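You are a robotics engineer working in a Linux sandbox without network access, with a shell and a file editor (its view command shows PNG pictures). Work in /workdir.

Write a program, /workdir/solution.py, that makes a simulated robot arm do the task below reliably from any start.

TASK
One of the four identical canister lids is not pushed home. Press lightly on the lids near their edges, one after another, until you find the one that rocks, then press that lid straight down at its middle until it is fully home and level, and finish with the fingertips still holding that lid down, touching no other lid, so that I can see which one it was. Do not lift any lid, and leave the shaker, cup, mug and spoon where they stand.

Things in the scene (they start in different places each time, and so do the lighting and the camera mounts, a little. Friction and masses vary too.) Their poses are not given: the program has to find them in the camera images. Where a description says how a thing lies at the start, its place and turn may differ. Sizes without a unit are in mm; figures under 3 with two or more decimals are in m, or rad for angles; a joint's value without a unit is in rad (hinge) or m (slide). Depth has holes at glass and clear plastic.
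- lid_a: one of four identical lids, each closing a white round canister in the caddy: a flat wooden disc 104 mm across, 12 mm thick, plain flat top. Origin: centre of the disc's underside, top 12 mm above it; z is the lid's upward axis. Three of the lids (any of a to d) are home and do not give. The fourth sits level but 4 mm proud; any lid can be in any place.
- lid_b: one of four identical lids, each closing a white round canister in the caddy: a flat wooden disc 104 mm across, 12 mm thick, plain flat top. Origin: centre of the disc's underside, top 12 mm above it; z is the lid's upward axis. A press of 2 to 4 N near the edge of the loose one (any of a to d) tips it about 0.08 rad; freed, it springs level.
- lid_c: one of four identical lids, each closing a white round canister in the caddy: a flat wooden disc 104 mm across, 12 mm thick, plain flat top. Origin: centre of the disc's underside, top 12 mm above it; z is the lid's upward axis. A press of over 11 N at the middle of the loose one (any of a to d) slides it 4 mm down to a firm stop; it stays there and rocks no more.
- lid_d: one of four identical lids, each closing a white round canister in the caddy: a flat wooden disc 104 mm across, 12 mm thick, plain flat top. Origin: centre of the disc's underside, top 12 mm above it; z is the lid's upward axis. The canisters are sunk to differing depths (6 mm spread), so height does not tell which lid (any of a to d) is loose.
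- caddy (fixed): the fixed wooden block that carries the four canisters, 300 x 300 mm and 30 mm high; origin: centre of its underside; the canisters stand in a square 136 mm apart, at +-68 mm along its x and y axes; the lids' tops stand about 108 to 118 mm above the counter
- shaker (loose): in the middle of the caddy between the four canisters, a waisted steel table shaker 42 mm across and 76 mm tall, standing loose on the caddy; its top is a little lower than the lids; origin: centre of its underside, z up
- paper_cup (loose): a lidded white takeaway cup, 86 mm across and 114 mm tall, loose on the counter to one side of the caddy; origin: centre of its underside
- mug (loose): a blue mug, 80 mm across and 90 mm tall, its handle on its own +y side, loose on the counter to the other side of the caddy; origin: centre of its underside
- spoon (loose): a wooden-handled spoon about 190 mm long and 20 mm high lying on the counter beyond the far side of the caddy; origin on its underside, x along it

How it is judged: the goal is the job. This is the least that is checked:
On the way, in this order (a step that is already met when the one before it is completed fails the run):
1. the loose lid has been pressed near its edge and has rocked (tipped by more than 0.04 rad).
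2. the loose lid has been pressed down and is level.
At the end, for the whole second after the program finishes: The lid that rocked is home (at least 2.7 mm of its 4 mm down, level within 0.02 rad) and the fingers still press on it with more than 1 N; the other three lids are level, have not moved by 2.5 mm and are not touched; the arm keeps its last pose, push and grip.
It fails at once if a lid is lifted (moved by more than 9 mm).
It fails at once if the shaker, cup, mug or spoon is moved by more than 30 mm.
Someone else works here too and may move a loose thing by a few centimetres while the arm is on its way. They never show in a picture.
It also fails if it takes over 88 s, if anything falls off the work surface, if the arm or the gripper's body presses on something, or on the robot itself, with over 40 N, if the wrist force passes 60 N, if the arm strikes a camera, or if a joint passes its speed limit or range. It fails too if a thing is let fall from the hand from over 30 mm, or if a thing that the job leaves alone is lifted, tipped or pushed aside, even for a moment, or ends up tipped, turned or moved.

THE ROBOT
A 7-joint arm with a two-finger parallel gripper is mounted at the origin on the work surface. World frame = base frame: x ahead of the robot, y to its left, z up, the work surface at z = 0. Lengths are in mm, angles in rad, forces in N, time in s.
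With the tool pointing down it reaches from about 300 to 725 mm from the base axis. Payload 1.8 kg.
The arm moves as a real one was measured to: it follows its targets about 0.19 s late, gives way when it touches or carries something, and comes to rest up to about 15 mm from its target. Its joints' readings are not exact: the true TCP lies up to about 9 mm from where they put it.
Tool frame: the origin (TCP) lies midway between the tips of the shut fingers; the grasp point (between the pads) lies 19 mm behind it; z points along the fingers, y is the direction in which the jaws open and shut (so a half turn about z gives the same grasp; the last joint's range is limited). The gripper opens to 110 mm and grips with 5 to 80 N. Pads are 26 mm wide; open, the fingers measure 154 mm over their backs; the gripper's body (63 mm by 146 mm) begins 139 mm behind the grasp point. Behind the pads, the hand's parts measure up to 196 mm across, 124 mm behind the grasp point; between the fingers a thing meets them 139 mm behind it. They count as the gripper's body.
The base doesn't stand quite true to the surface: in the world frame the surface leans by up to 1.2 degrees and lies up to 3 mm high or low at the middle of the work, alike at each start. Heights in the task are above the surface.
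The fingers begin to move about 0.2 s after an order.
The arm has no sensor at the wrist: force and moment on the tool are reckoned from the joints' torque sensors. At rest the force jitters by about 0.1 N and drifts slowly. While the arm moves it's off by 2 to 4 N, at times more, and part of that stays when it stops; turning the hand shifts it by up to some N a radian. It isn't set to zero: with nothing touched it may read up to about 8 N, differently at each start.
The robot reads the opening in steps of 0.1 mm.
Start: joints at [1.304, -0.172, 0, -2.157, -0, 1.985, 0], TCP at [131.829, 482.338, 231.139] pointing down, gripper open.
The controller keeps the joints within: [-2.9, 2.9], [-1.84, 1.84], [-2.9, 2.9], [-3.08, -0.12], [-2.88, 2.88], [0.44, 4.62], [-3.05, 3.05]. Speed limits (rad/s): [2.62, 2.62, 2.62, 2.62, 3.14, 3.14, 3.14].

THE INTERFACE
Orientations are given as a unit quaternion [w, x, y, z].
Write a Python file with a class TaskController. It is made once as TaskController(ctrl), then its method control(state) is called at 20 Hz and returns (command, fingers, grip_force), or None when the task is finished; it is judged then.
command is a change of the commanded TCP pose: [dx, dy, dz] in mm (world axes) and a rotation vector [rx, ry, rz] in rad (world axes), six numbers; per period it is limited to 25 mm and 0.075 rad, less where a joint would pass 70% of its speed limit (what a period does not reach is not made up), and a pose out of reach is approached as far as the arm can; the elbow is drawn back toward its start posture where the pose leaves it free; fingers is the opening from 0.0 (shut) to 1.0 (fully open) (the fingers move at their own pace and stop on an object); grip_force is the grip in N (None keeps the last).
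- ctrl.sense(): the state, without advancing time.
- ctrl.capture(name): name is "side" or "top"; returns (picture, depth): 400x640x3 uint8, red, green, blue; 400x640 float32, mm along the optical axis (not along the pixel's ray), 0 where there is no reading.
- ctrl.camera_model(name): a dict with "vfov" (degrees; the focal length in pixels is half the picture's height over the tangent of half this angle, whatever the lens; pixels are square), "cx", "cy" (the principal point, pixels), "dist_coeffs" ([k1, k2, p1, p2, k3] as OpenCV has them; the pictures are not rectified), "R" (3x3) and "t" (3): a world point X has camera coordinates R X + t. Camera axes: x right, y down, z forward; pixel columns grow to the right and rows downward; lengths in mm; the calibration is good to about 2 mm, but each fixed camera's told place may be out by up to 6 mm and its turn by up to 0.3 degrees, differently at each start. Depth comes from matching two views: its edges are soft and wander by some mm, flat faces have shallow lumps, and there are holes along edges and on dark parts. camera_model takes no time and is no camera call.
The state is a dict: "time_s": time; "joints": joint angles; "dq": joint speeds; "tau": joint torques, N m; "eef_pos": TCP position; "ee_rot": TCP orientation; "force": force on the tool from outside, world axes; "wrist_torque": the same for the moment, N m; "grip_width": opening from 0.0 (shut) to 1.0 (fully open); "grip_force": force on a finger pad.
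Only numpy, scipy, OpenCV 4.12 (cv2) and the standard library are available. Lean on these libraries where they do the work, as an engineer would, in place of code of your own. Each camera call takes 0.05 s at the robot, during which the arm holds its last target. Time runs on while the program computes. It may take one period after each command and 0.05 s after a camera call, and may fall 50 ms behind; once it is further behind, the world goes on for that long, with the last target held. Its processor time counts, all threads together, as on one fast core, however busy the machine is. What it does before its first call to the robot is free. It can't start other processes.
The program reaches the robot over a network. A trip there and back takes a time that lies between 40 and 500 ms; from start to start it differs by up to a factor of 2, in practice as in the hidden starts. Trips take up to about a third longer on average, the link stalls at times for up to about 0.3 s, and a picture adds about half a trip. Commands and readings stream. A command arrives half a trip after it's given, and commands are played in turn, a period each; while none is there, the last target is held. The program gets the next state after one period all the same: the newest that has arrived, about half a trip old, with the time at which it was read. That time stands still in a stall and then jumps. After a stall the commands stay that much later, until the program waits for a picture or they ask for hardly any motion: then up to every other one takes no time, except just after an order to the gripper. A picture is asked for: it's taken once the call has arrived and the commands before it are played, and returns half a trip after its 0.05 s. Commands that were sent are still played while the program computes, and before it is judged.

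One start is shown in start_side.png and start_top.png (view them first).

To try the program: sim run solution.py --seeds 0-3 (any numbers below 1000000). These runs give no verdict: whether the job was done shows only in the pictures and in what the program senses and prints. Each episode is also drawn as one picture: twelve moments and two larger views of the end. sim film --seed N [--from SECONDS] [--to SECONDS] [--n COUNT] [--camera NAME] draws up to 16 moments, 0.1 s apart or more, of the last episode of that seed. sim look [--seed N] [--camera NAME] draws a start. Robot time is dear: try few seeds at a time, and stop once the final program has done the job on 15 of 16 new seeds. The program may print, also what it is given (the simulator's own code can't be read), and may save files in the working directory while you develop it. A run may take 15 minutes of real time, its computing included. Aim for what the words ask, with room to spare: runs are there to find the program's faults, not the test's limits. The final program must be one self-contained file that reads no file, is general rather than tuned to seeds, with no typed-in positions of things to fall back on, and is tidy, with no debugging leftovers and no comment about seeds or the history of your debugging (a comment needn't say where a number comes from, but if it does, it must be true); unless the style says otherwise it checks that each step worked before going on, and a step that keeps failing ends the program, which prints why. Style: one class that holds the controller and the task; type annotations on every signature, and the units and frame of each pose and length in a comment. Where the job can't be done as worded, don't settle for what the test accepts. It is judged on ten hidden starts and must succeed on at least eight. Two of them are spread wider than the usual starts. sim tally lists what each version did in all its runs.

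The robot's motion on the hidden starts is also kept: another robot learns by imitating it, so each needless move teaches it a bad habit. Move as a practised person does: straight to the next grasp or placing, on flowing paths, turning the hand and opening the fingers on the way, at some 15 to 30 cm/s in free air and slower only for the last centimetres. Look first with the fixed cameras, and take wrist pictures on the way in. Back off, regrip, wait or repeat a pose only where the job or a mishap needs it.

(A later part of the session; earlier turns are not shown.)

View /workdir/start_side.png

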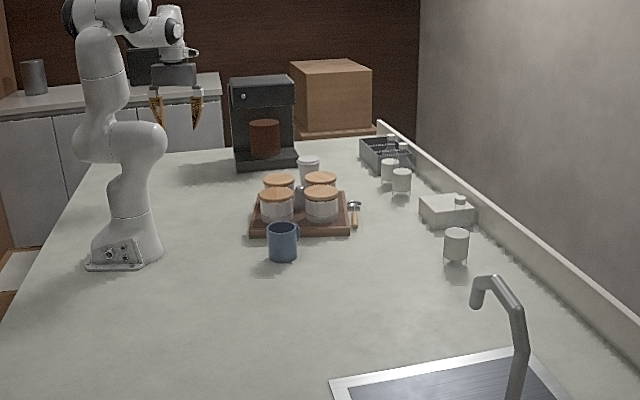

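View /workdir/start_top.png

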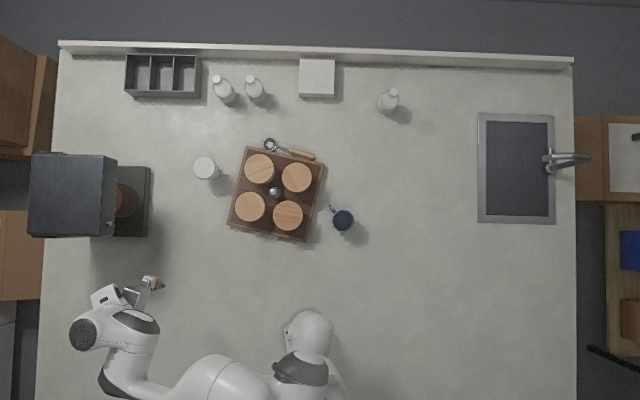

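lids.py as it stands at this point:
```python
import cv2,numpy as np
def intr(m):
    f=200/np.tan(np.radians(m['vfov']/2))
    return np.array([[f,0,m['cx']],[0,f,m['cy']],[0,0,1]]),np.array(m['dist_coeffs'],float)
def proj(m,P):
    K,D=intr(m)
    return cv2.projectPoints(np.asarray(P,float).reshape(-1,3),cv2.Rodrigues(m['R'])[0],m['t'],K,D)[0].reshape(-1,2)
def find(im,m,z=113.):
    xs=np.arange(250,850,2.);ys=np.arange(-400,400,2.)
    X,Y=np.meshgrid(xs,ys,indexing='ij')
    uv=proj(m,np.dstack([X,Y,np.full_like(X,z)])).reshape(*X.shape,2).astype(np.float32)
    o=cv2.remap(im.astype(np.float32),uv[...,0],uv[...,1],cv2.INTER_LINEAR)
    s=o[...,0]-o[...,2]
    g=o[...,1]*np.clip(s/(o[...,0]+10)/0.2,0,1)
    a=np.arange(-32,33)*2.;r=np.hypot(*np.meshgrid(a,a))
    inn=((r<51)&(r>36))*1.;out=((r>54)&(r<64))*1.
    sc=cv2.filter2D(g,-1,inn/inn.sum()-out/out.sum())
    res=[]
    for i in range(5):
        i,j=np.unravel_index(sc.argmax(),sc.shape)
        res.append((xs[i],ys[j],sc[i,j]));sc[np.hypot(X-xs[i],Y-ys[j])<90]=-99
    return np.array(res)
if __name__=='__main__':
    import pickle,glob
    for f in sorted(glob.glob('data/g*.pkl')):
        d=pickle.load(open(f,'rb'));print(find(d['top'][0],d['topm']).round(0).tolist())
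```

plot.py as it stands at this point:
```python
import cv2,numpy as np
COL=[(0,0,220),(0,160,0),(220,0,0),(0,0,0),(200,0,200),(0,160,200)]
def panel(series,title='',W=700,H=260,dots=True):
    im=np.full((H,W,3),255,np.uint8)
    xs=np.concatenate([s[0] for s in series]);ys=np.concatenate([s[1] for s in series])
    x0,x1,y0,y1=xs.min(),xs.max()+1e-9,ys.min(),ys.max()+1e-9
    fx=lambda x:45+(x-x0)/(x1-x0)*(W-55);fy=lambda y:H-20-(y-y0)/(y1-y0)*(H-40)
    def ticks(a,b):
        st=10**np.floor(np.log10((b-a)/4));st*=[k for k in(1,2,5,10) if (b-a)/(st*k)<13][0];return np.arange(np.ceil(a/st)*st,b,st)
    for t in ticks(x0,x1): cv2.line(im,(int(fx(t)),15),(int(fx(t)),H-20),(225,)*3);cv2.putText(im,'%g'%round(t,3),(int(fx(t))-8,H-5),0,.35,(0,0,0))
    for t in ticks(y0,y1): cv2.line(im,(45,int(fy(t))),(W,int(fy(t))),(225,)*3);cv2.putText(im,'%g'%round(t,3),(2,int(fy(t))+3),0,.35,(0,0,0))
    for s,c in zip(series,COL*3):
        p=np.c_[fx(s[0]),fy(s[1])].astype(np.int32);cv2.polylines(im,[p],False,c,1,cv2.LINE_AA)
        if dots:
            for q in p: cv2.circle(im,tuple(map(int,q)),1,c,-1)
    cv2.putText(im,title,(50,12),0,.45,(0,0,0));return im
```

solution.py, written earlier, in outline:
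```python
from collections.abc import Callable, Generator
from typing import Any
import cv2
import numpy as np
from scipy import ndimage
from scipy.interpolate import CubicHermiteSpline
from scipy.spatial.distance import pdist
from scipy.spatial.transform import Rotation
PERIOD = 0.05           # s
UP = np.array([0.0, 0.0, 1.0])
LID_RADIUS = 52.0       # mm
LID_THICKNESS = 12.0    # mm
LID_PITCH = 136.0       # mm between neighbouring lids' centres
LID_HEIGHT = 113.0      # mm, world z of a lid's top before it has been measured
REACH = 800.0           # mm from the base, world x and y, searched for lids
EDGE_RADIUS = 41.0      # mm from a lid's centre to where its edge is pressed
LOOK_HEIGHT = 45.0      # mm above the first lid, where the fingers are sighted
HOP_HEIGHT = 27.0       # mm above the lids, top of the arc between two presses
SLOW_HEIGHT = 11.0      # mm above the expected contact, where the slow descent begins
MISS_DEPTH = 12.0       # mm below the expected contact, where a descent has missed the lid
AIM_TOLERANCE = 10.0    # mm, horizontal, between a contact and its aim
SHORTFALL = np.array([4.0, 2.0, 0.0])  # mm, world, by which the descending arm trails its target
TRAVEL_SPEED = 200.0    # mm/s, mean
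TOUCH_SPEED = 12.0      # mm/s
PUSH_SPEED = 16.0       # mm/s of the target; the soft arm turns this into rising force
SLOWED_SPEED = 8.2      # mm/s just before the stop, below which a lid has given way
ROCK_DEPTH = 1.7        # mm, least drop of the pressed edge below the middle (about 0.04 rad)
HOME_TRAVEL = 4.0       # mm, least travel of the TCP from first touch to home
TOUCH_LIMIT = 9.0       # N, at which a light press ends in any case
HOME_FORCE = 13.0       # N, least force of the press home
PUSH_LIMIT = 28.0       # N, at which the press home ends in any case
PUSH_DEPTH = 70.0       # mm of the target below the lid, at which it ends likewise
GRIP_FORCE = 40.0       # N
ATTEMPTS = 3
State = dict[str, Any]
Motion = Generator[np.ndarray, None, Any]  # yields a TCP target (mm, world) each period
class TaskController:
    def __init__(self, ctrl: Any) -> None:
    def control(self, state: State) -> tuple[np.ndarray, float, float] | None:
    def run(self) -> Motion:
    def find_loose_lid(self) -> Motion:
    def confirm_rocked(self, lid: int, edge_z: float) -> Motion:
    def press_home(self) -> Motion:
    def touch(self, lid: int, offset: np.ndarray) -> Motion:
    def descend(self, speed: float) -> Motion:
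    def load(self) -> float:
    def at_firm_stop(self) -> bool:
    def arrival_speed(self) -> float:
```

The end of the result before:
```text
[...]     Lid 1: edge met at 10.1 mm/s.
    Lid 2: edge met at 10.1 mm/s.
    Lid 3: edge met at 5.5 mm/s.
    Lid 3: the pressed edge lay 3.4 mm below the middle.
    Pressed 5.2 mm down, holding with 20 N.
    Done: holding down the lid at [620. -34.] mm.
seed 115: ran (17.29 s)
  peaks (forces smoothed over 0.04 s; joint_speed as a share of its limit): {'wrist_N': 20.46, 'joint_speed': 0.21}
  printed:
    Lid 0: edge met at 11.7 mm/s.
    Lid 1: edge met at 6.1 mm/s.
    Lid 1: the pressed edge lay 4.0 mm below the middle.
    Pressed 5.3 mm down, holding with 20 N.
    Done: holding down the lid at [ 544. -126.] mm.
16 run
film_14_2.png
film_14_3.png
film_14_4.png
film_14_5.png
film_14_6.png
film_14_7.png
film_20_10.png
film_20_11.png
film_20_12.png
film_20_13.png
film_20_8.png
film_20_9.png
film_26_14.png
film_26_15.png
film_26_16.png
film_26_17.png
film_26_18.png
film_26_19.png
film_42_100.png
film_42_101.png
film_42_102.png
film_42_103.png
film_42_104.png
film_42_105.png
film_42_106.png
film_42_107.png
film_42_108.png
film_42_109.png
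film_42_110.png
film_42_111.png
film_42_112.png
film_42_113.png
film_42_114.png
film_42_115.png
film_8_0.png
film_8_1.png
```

```bash
cd /workdir; mv data/r* old/; cat > wrap2.txt <<'E'
    def picture(s,cam):
        p=super().picture(cam);s.ev2=getattr(s,'ev2',[])+[(p,s.ctrl.sense())];return p
    def set_aims(s,sh):
        super().set_aims(sh);print(sh.round(1).tolist(),(s.aims-s.centres).round(1).tolist())
        pickle.dump((s.ev2,s.centres,{n:s.ctrl.camera_model(n) for n in('top','side')}),open('/workdir/data/h%d.pkl'%int(abs(s.ctrl.camera_model('top')['t'][0])*1000),'wb'))
E
cat solution.py wrap.txt wrap2.txt > dbg.py; sim run dbg.py --seeds 111-112
cat > h.py <<'E'
import pickle,glob,numpy as np,cv2
from solution import *
from lids import proj
class C:
    def __init__(s,m,st): s.m=m;s.st=st
    def sense(s): return s.st
    def camera_model(s,n): return s.m[n]
    def capture(s,n): return (s.p,)
rows=[]
for f in sorted(glob.glob('data/h*.pkl')):
    ev,cen,m=pickle.load(open(f,'rb'));c=C(m,ev[-1][1]);T=TaskController(c);T.centres=cen
    c.p=ev[1][0];s=T.sight_lids();c.p=ev[-1][0];d=T.sight_fingers();print(s,d)
    q0=proj(m['side'],cen.mean(0))[0].astype(int)-[65,85];r=[]
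    end=pickle.load(open(f.replace('/h','/r'),'rb'))[5]
    for im in (ev[-1][0],end):
      a=cv2.resize(np.clip(im,0,255).astype(np.uint8)[q0[1]:q0[1]+120,q0[0]:q0[0]+130,::-1],None,fx=7,fy=7,interpolation=cv2.INTER_CUBIC)
      an=np.linspace(0,6.28,24);pts=[proj(m['side'],ev[-1][1]['eef_pos'])+d]+[proj(m['side'],l+52*np.c_[np.cos(an),np.sin(an),0*an])+x for l,x in zip(cen,s)]
      for q in np.vstack(pts): cv2.circle(a,tuple(((q-q0+.5)*7).astype(int)),2,(0,255,0),-1)
      r.append(a)
    rows.append(np.hstack(r))
cv2.imwrite('w.png',np.vstack(rows))
E
python3 h.py
```

View /workdir/w.png

```text
seed 111: ran (21.67 s)
  peaks (forces smoothed over 0.04 s; joint_speed as a share of its limit): {'wrist_N': 21.39, 'joint_speed': 0.29}
  printed:
    [[2.1, -0.0], [2.7, -0.4], [3.7, -0.8], [2.5, -0.4]] [[6.5, -1.1, 0.0], [7.8, -1.9, 1.5], [11.1, -3.4, 3.2], [8.1, -1.9, 1.6]]
       t 6.4 err [ 4.3 -2.1  1.9] load 3.7
    Lid 0: edge met at 12.2 mm/s.
       t 9.8 err [ 0.7 -1.5 -0.1] load 2.9
    Lid 1: edge met at 10.2 mm/s.
       t 13.9 err [ 2.5 -2.3 -3.6] load 4.3
    Lid 2: edge met at 4.3 mm/s.
       t 17.6 err [ 0.7 -1.7  0.1] load 4.0
    Lid 2: the pressed edge lay 1.8 mm below the middle.
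    Pressed 4.4 mm down, holding with 20 N.
    Done: holding down the lid at [684. 122.] mm.
seed 112: ran (20.02 s)
  peaks (forces smoothed over 0.04 s; joint_speed as a share of its limit): {'wrist_N': 22.33, 'joint_speed': 0.28}
  printed:
    [[1.2, 2.6], [0.8, 3.1], [1.6, 2.8], [1.6, 4.4]] [[3.7, -0.7, -9.2], [2.3, -0.4, -10.0], [4.9, -1.4, -9.1], [5.4, -1.5, -15.3]]
       t 5.5 err [ 4.1 -2.5 14.8] load 5.5
    Lid 0: edge met at 35.5 mm/s.
       t 8.8 err [3.  2.6 1.6] load 4.0
    Lid 1: edge met at 11.8 mm/s.
       t 12.4 err [ 3.5 -0.3  0.6] load 4.3
    Lid 2: edge met at 5.5 mm/s.
       t 15.6 err [-0.5  1.5  1.8] load 3.5
    Lid 2: the pressed edge lay 3.5 mm below the middle.
    Pressed 5.4 mm down, holding with 22 N.
    Done: holding down the lid at [644.  38.] mm.
seed 111 drawn, picture: /workdir/pics/film_44_111.png
seed 112 drawn, picture: /workdir/pics/film_44_112.png
2 run
[[1.4 0.4]
 [1.  0.8]
 [1.8 0.6]
 [1.8 2.2]] [ 0.25 -2.25]
[[-0.4 -1.8]
 [ 0.2 -2.2]
 [ 1.2 -2.6]
 [ 0.  -2.2]] [-2.5  -1.75]
```

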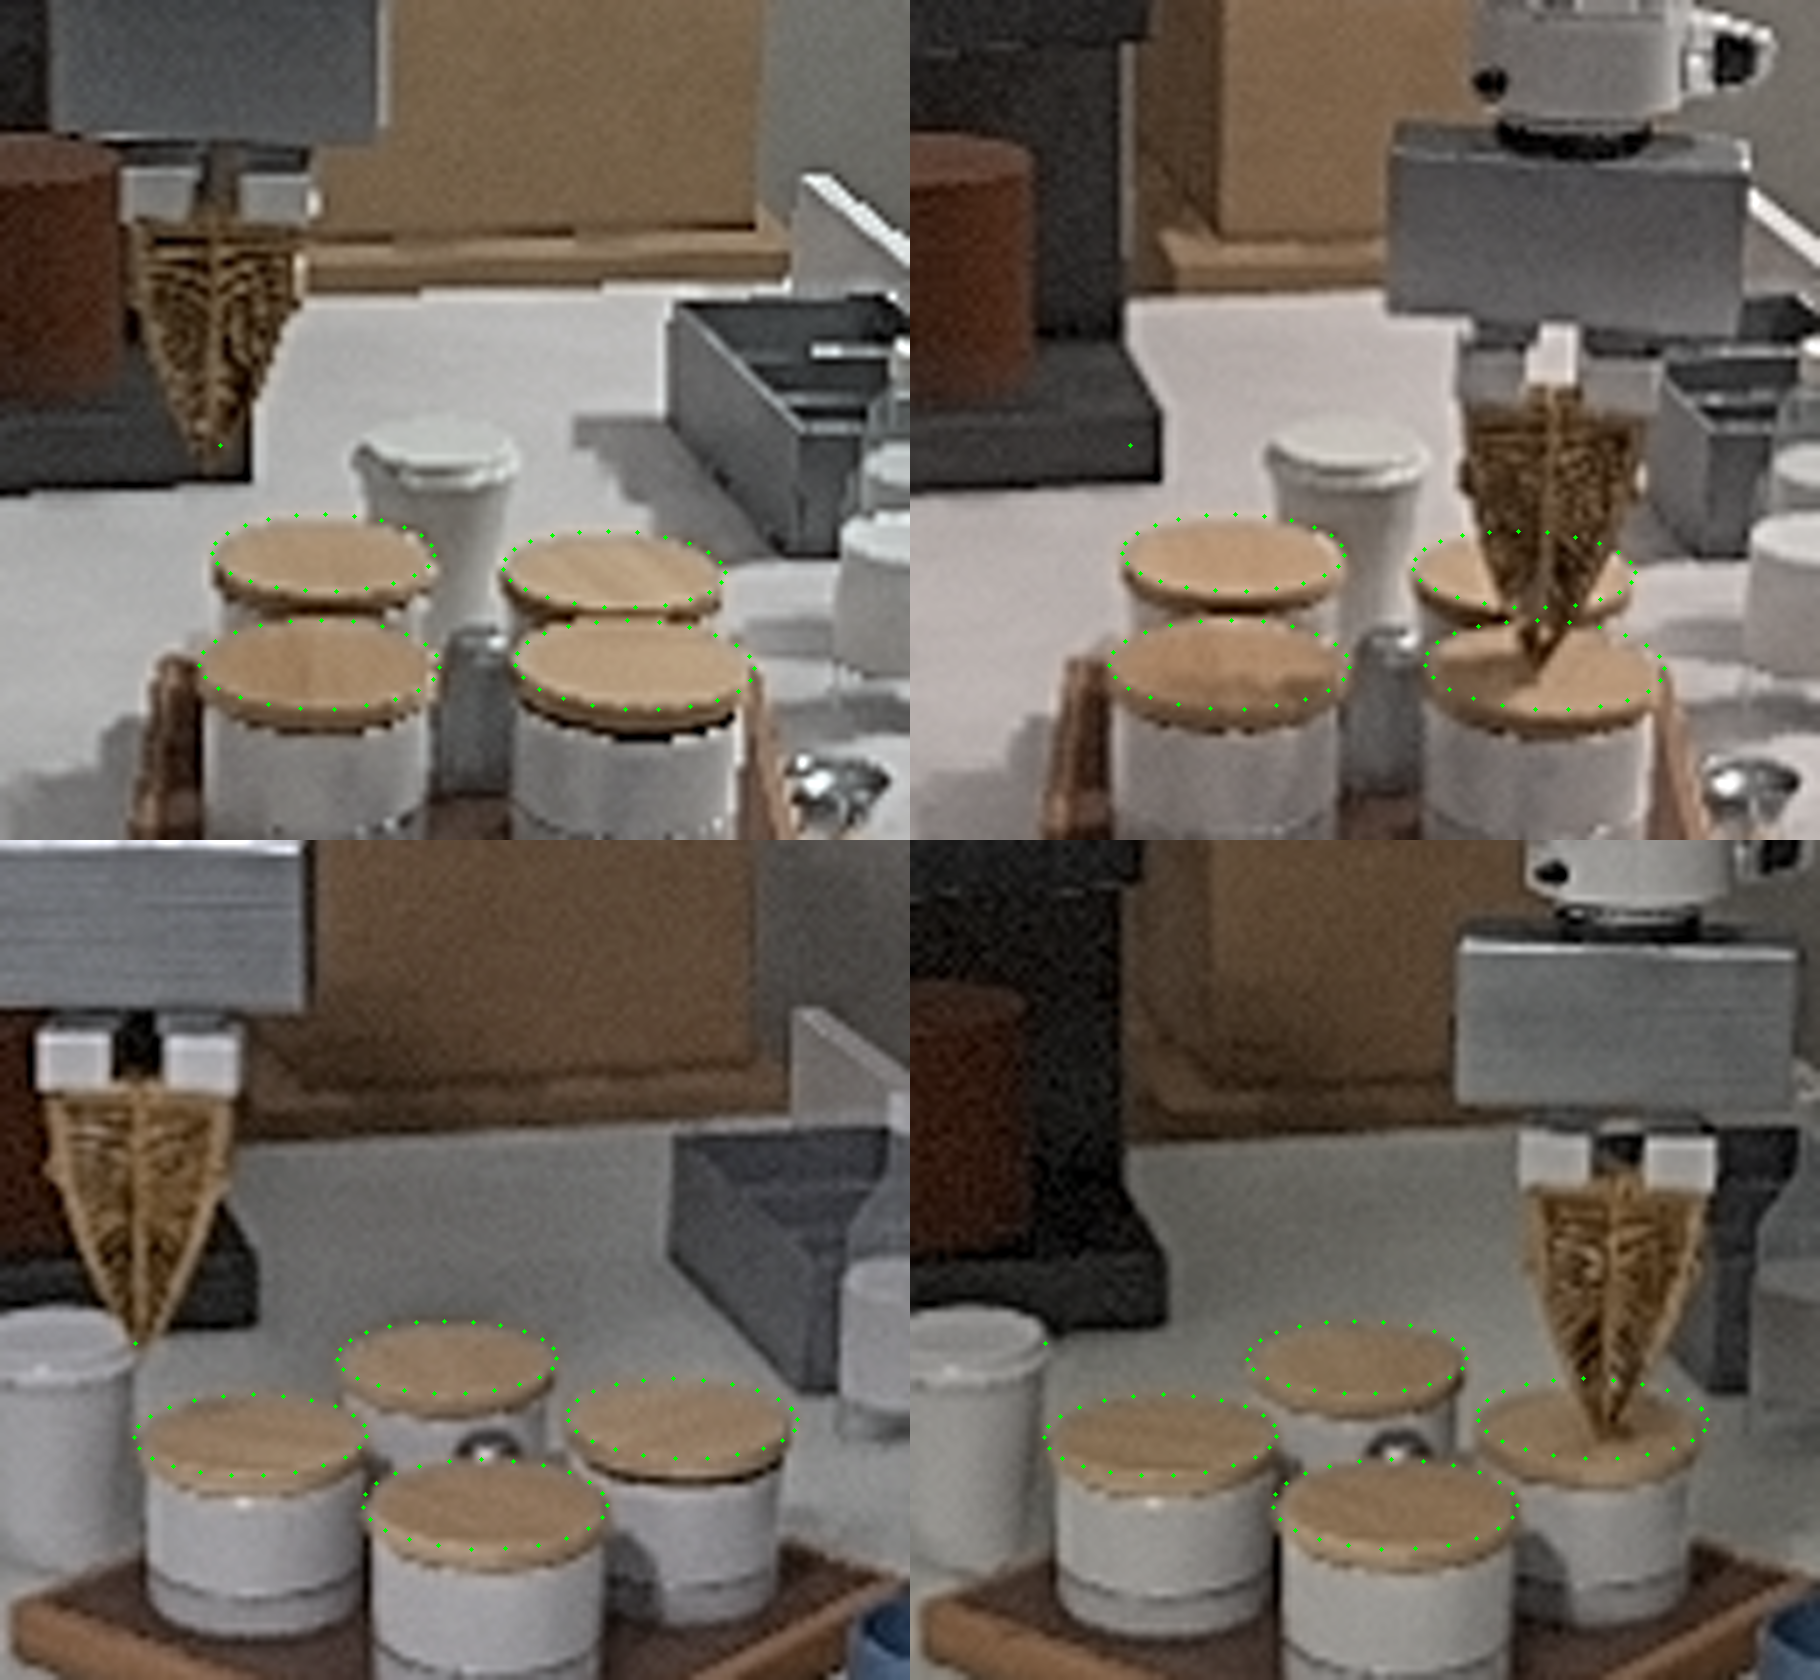

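```bash
cd /workdir; cat > q.py <<'E'
import pickle,glob
from plot import *
from scipy.spatial.transform import Rotation as Ro
ps=[]
for f in sorted(glob.glob('data/r*.pkl')):
    log,ev,C,A,m,end,first=pickle.load(open(f,'rb'))
    t=np.array([l[0]['time_s'] for l in log]);P=np.array([l[0]['eef_pos'] for l in log]);F=np.array([l[0]['force'] for l in log])
    a=(t>ev[-2][2][0,0])&(t<ev[-2][2][-1,0]+1.2)&(P[:,2]<ev[-2][2][-1,1]+7);b=(t>ev[-1][2][0,0])&(P[:,2]<ev[-2][2][-1,1]+7)
    print(ev[-2][2][-1],ev[-1][2][-1])
    ps.append(np.hstack([panel([(P[k,2],F[k,2]) for k in(a,b)],f,800,450),panel([(t[a|b],F[a|b,i]) for i in range(3)],f,800,450)]))
cv2.imwrite('v.png',np.vstack(ps))
E
python3 q.py
```

View /workdir/v.png

```text
[ 12.4333     119.20575377   2.00470111] [ 15.6333     122.66732437   2.50156303]
[ 13.9        114.47981165   5.88710393] [ 17.65       116.30371204   4.82839402]
```

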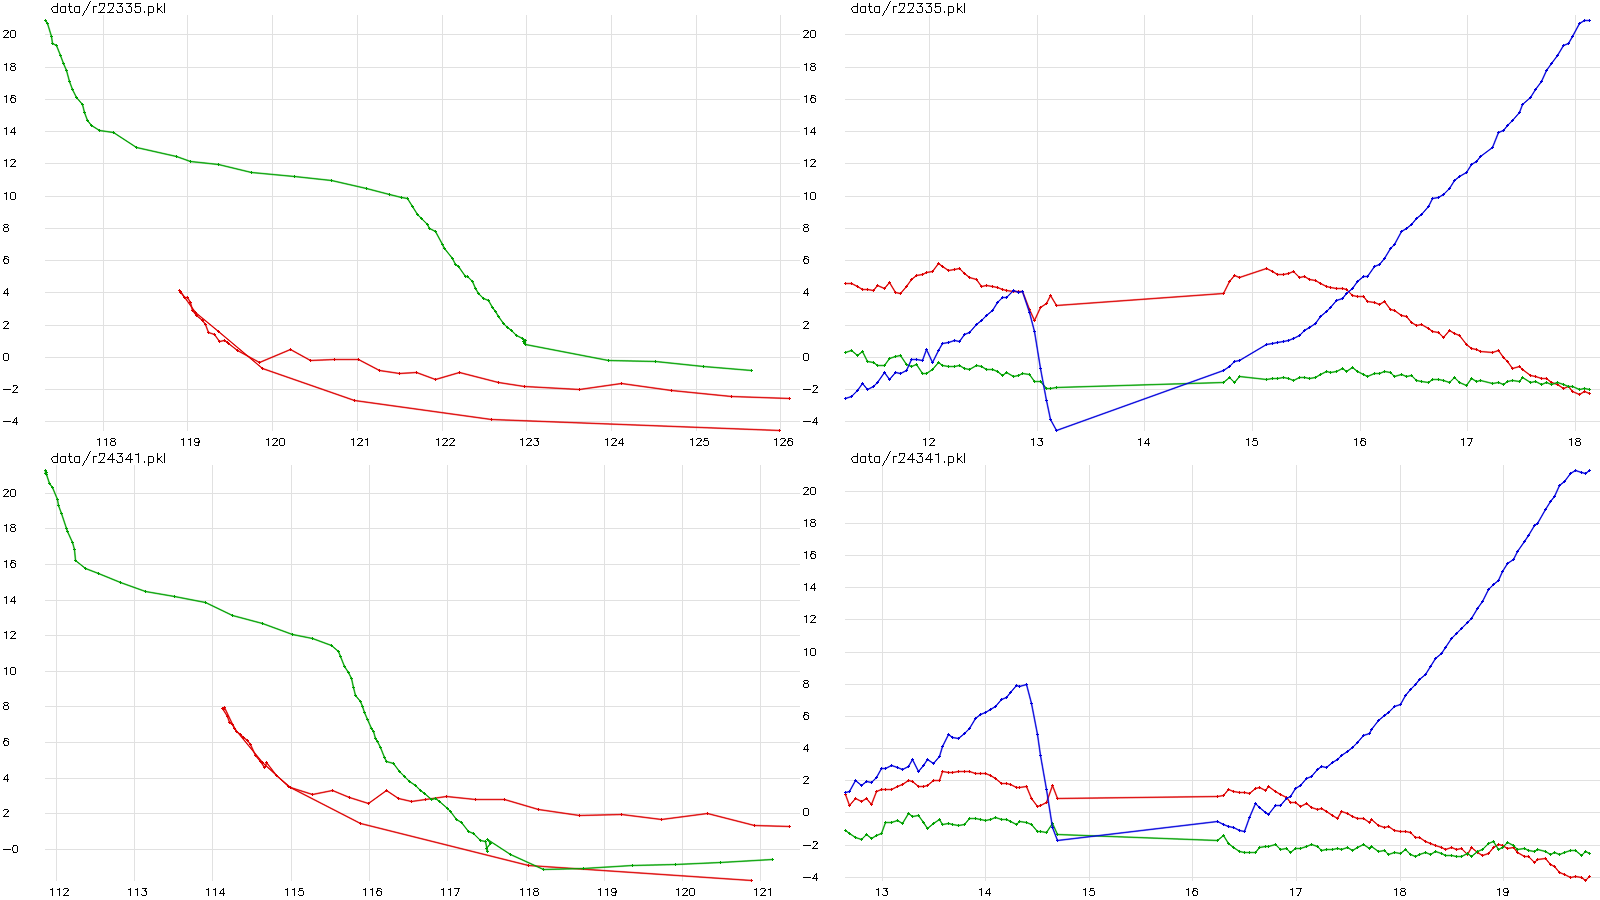

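```bash
cd /workdir; cat > u.py <<'E'
import pickle,glob,numpy as np,cv2
from scipy import ndimage as ni
from solution import TaskController as TC
from lids import proj
data=[]
def bal(p):
    p=p.astype(np.float32);x=p[::8,::8].reshape(-1,3);return p*(160/np.median(x[x[:,1]>=np.median(x[:,1])],0))
none=[]
for f in sorted(glob.glob('old/e*.pkl')):
    log,pics,L,m=pickle.load(open(f,'rb'));data.append([(bal(p[1][0]),p[2],m['side']) for p in pics[1:]]);none.append((bal(pics[0][1][0]),pics[1][2],m['side']))
H=[]
for f in sorted(glob.glob('data/h*.pkl')):
    ev,cen,m=pickle.load(open(f,'rb'));H.append((ev[-1][0],ev[-1][1],m['side']));none.append((ev[1][0],ev[-1][1],m['side']))
def fit(im,st,m,q,mode=0):
    w0,h1,w1,h2,w2=q
    col=np.log(ni.gaussian_filter(im,(.5,.5,0))+15);_,ac,al=TC.tool_axes(st)
    back=np.arange(4,h2,2.5);hw=np.interp(back,[0,h1,h2],[w0,w1,w2]);top=np.arange(14,w2-3,1.)
    def pts(mg):
        b=np.r_[back,np.full(len(top),h2+mg)];w=np.r_[hw+mg,top]
        return proj(m,np.vstack([st['eef_pos']-np.outer(b,al)+s*np.outer(w,ac) for s in(-1,1)]))
    S=TC.shift_grid(10,9,.25);I,O=pts(-3.5),pts(3.5)
    a,b=[TC.sample(c,I,S)-TC.sample(c,O,S) for c in(col.mean(2),2*(col[...,0]-col[...,2]))]
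    if mode==0: sc=np.sqrt(np.hypot(a,b)).mean(1)
    elif mode==1: sc=np.tanh(2*b).mean(1)
    elif mode==2: sc=(np.tanh(2*b)+np.tanh(3*abs(a))).mean(1)/2
    elif mode==3: sc=(np.tanh(b)+.5*np.tanh(2*abs(a))).mean(1)
    i=sc.argmax();return S[i],sc[i],pts(0)+S[i]
if __name__=='__main__':
  flat=sum(data,[])[::3]+H
  q=np.array([5,75,34,108,38.])
  ev=lambda q:np.mean([fit(*d,q,2)[1] for d in flat])
  best=ev(q)
  for st in(3,1.5):
    for rep in range(2):
      for k in range(5):
        for s in(-1,1):
            while True:
                p=q.copy();p[k]+=s*st*(1.5 if k in(1,3) else .7);v=ev(p)
                if v<=best:break
                q,best=p,v
  print(q,best)
  for mode in range(4):
    R=[np.array([np.r_[fit(*d,q,mode)[:2]] for d in e]) for e in data]
    print(mode,'sd',np.mean([r[:,:2].std(0) for r in R],0).round(2),'hover-press',np.round([r[0,:2]-r[1,:2] for r in R],1).tolist(),'min',min(r[:,2].min() for r in R).round(2),'none',max(fit(*d,q,mode)[1] for d in none).round(2),[np.r_[fit(*d,q,mode)[:2]].round(2).tolist() for d in H])
  r=[]
  for d in H+[e[0] for e in data]:
    s,_,uv=fit(*d,q,2);c=proj(d[2],d[1]['eef_pos'])[0].astype(int)-[28,50]
    a=cv2.resize(np.clip(d[0],0,255).astype(np.uint8)[c[1]:c[1]+64,c[0]:c[0]+56,::-1],None,fx=8,fy=8,interpolation=cv2.INTER_CUBIC)
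    for p in np.vstack([uv,proj(d[2],d[1]['eef_pos'])+s]): cv2.circle(a,tuple(((p-c+.5)*8).astype(int)),1,(0,255,0),-1)
    r.append(a)
  cv2.imwrite('w.png',np.vstack([np.hstack(r[:4]),np.hstack(r[4:])]))
E
time python3 u.py
```

View /workdir/w.png

```text
[  7.1   72.75  36.1  108.    38.  ] 0.76651603
0 sd [0.53 0.26] hover-press [[-0.2, -0.2], [0.2, -0.5], [-0.2, -0.2], [-0.5, 0.2], [-0.5, -0.5], [-0.5, 0.0]] min 0.72 none 0.61 [[-1.0, -1.0, 0.84], [-2.75, -3.25, 0.95]]
1 sd [0.58 0.27] hover-press [[-1.8, 0.8], [0.8, -0.5], [0.5, 0.0], [-1.2, 0.0], [0.0, -0.5], [-3.0, 0.5]] min 0.46 none 0.21 [[0.25, -1.5, 0.58], [1.0, -2.25, 0.61]]
2 sd [0.55 0.27] hover-press [[-0.2, -0.2], [1.0, -0.8], [0.8, -0.2], [-0.8, 0.2], [-0.8, -0.8], [-0.2, 0.0]] min 0.61 none 0.36 [[0.0, -1.5, 0.67], [0.75, -2.5, 0.67]]
3 sd [0.54 0.27] hover-press [[-0.2, -0.2], [0.8, -0.8], [0.5, -0.2], [-0.8, 0.5], [-0.8, -0.5], [-1.0, 0.2]] min 0.57 none 0.34 [[-0.25, -1.5, 0.69], [0.75, -2.5, 0.67]]

real	0m58.956s
user	1m18.438s
sys	0m7.399s
```

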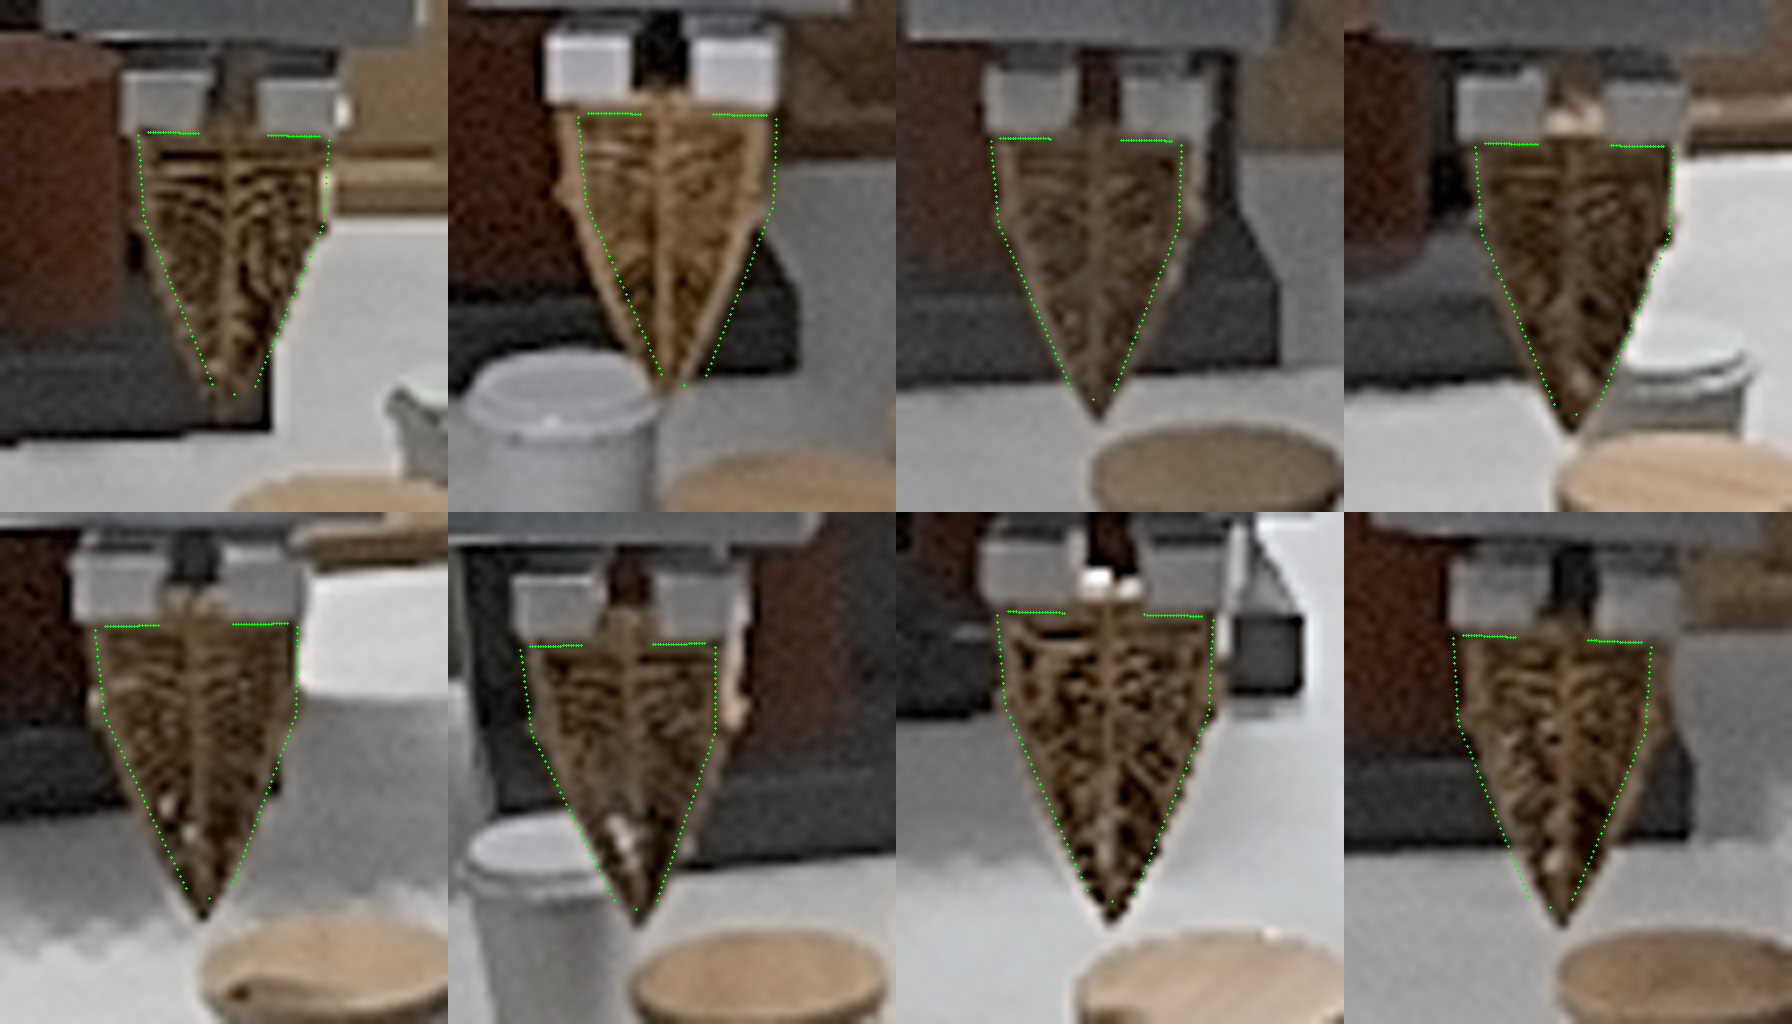

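```bash
cd /workdir; cat > u2.py <<'E'
from u import *
def sym(im,st,m,s0):
    _,ac,al=TC.tool_axes(st);g=np.log(im.mean(2)+15);g=ni.gaussian_filter(g,.6)-ni.gaussian_filter(g,2)
    b,w=np.mgrid[10:130:2.5,1.5:40:1.5].reshape(2,-1);k=w<np.interp(b,[0,73,108],[5,34,36]);b,w=b[k],w[k]
    S=s0+TC.shift_grid(3,0,.1)
    l,r=[TC.sample(g,proj(m,st['eef_pos']-np.outer(b,al)+s*np.outer(w,ac)),S) for s in(-1,1)]
    c=(l*r).sum(1)/np.sqrt((l*l).sum(1)*(r*r).sum(1));return S[c.argmax()],c.max()
for q,mode in (([7,73,36,108,38],0),([8,73,39,108,41],0),([8,73,39,108,41],2),([7,73,37.5,108,39.5],2)):
    def both(d):
        s,sc,_=fit(*d,q,mode);s2,c=sym(*d,s);return np.r_[s2,s[0],sc,c]
    R=[np.array([both(d) for d in e]) for e in data];A=np.vstack(R)
    print(q,mode,'sd',np.mean([r[:,:3].std(0) for r in R],0).round(2),'maxdiff',abs(A[:,0]-A[:,2]).max().round(1),'min',A[:,3:].min(0).round(2),'none',np.max([both(d)[3:] for d in none],0).round(2),[both(d).round(2).tolist() for d in H])
for r in R: print(r[:,0].round(1),r[:,1].round(1),r[:,2].round(1))
r=[]
for d in H+[e[0] for e in data]:
    s=both(d)[:2];c=proj(d[2],d[1]['eef_pos'])[0].astype(int)-[28,50]
    a=cv2.resize(np.clip(d[0],0,255).astype(np.uint8)[c[1]:c[1]+64,c[0]:c[0]+56,::-1],None,fx=8,fy=8,interpolation=cv2.INTER_CUBIC)
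    for p in proj(d[2],d[1]['eef_pos']-np.outer([0,54,108],TC.tool_axes(d[1])[2]))+s: cv2.circle(a,tuple(((p-c+.5)*8).astype(int)),2,(0,255,0),-1)
    r.append(a)
cv2.imwrite('w.png',np.vstack([np.hstack(r[:4]),np.hstack(r[4:])]))
E
python3 u2.py
```

View /workdir/w.png

```text
[7, 73, 36, 108, 38] 0 sd [0.77 0.26 0.49] maxdiff 3.0 min [0.72 0.18] none [0.61 0.67] [[-3.0, -1.0, -1.0, 0.84, 0.22], [-1.25, -3.25, -2.75, 0.95, 0.71]]
[8, 73, 39, 108, 41] 0 sd [0.83 0.36 0.38] maxdiff 3.0 min [0.69 0.18] none [0.63 0.69] [[-3.0, -1.5, -1.0, 0.82, 0.23], [-1.35, -2.75, -1.25, 0.93, 0.71]]
[8, 73, 39, 108, 41] 2 sd [0.77 0.31 0.69] maxdiff 3.0 min [0.61 0.16] none [0.37 0.68] [[-3.0, -1.0, -2.0, 0.67, 0.22], [-1.25, -3.0, -3.75, 0.71, 0.71]]
[7, 73, 37.5, 108, 39.5] 2 sd [0.65 0.24 0.59] maxdiff 2.1 min [0.62 0.17] none [0.36 0.68] [[-3.05, -1.5, -0.75, 0.64, 0.23], [-1.35, -2.75, 0.75, 0.68, 0.71]]
[-2.8 -3.9 -5.6 -3.4 -3.  -3.1] [-1.2 -1.  -1.2 -1.2 -0.5 -1. ] [-4.8 -4.5 -4.  -3.8 -3.  -3.5]
[-0.3 -1.8 -1.9 -0.4 -0.5 -0.5] [1.2 1.8 1.5 1.5 1.8 1.8] [-0.2 -1.2 -1.2 -0.8 -0.5 -0.2]
[-3.  -3.2 -3.6 -2.4 -2.3 -3.2] [-2.5 -2.2 -2.  -2.  -2.  -2.2] [-3.  -3.5 -2.8 -2.2 -2.2 -2.8]
[-5.6 -5.  -4.5 -3.8 -3.8 -3.8] [-1.  -1.2 -1.2 -1.  -0.8 -0.8] [-5.8 -5.2 -4.5 -3.8 -4.8 -3.8]
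[ 0.1 -2.  -2.6 -1.  -1.1 -0.7] [-2.8 -1.8 -2.2 -1.5 -1.8 -1.8] [-2.  -1.5 -1.5 -1.  -1.  -1. ]
[-1.3 -1.7 -1.6 -1.  -1.3 -0.9] [-1.5 -1.5 -1.2 -1.5 -1.  -1.2] [-3.2 -2.5 -1.5 -0.8 -0.8 -0.8]
```

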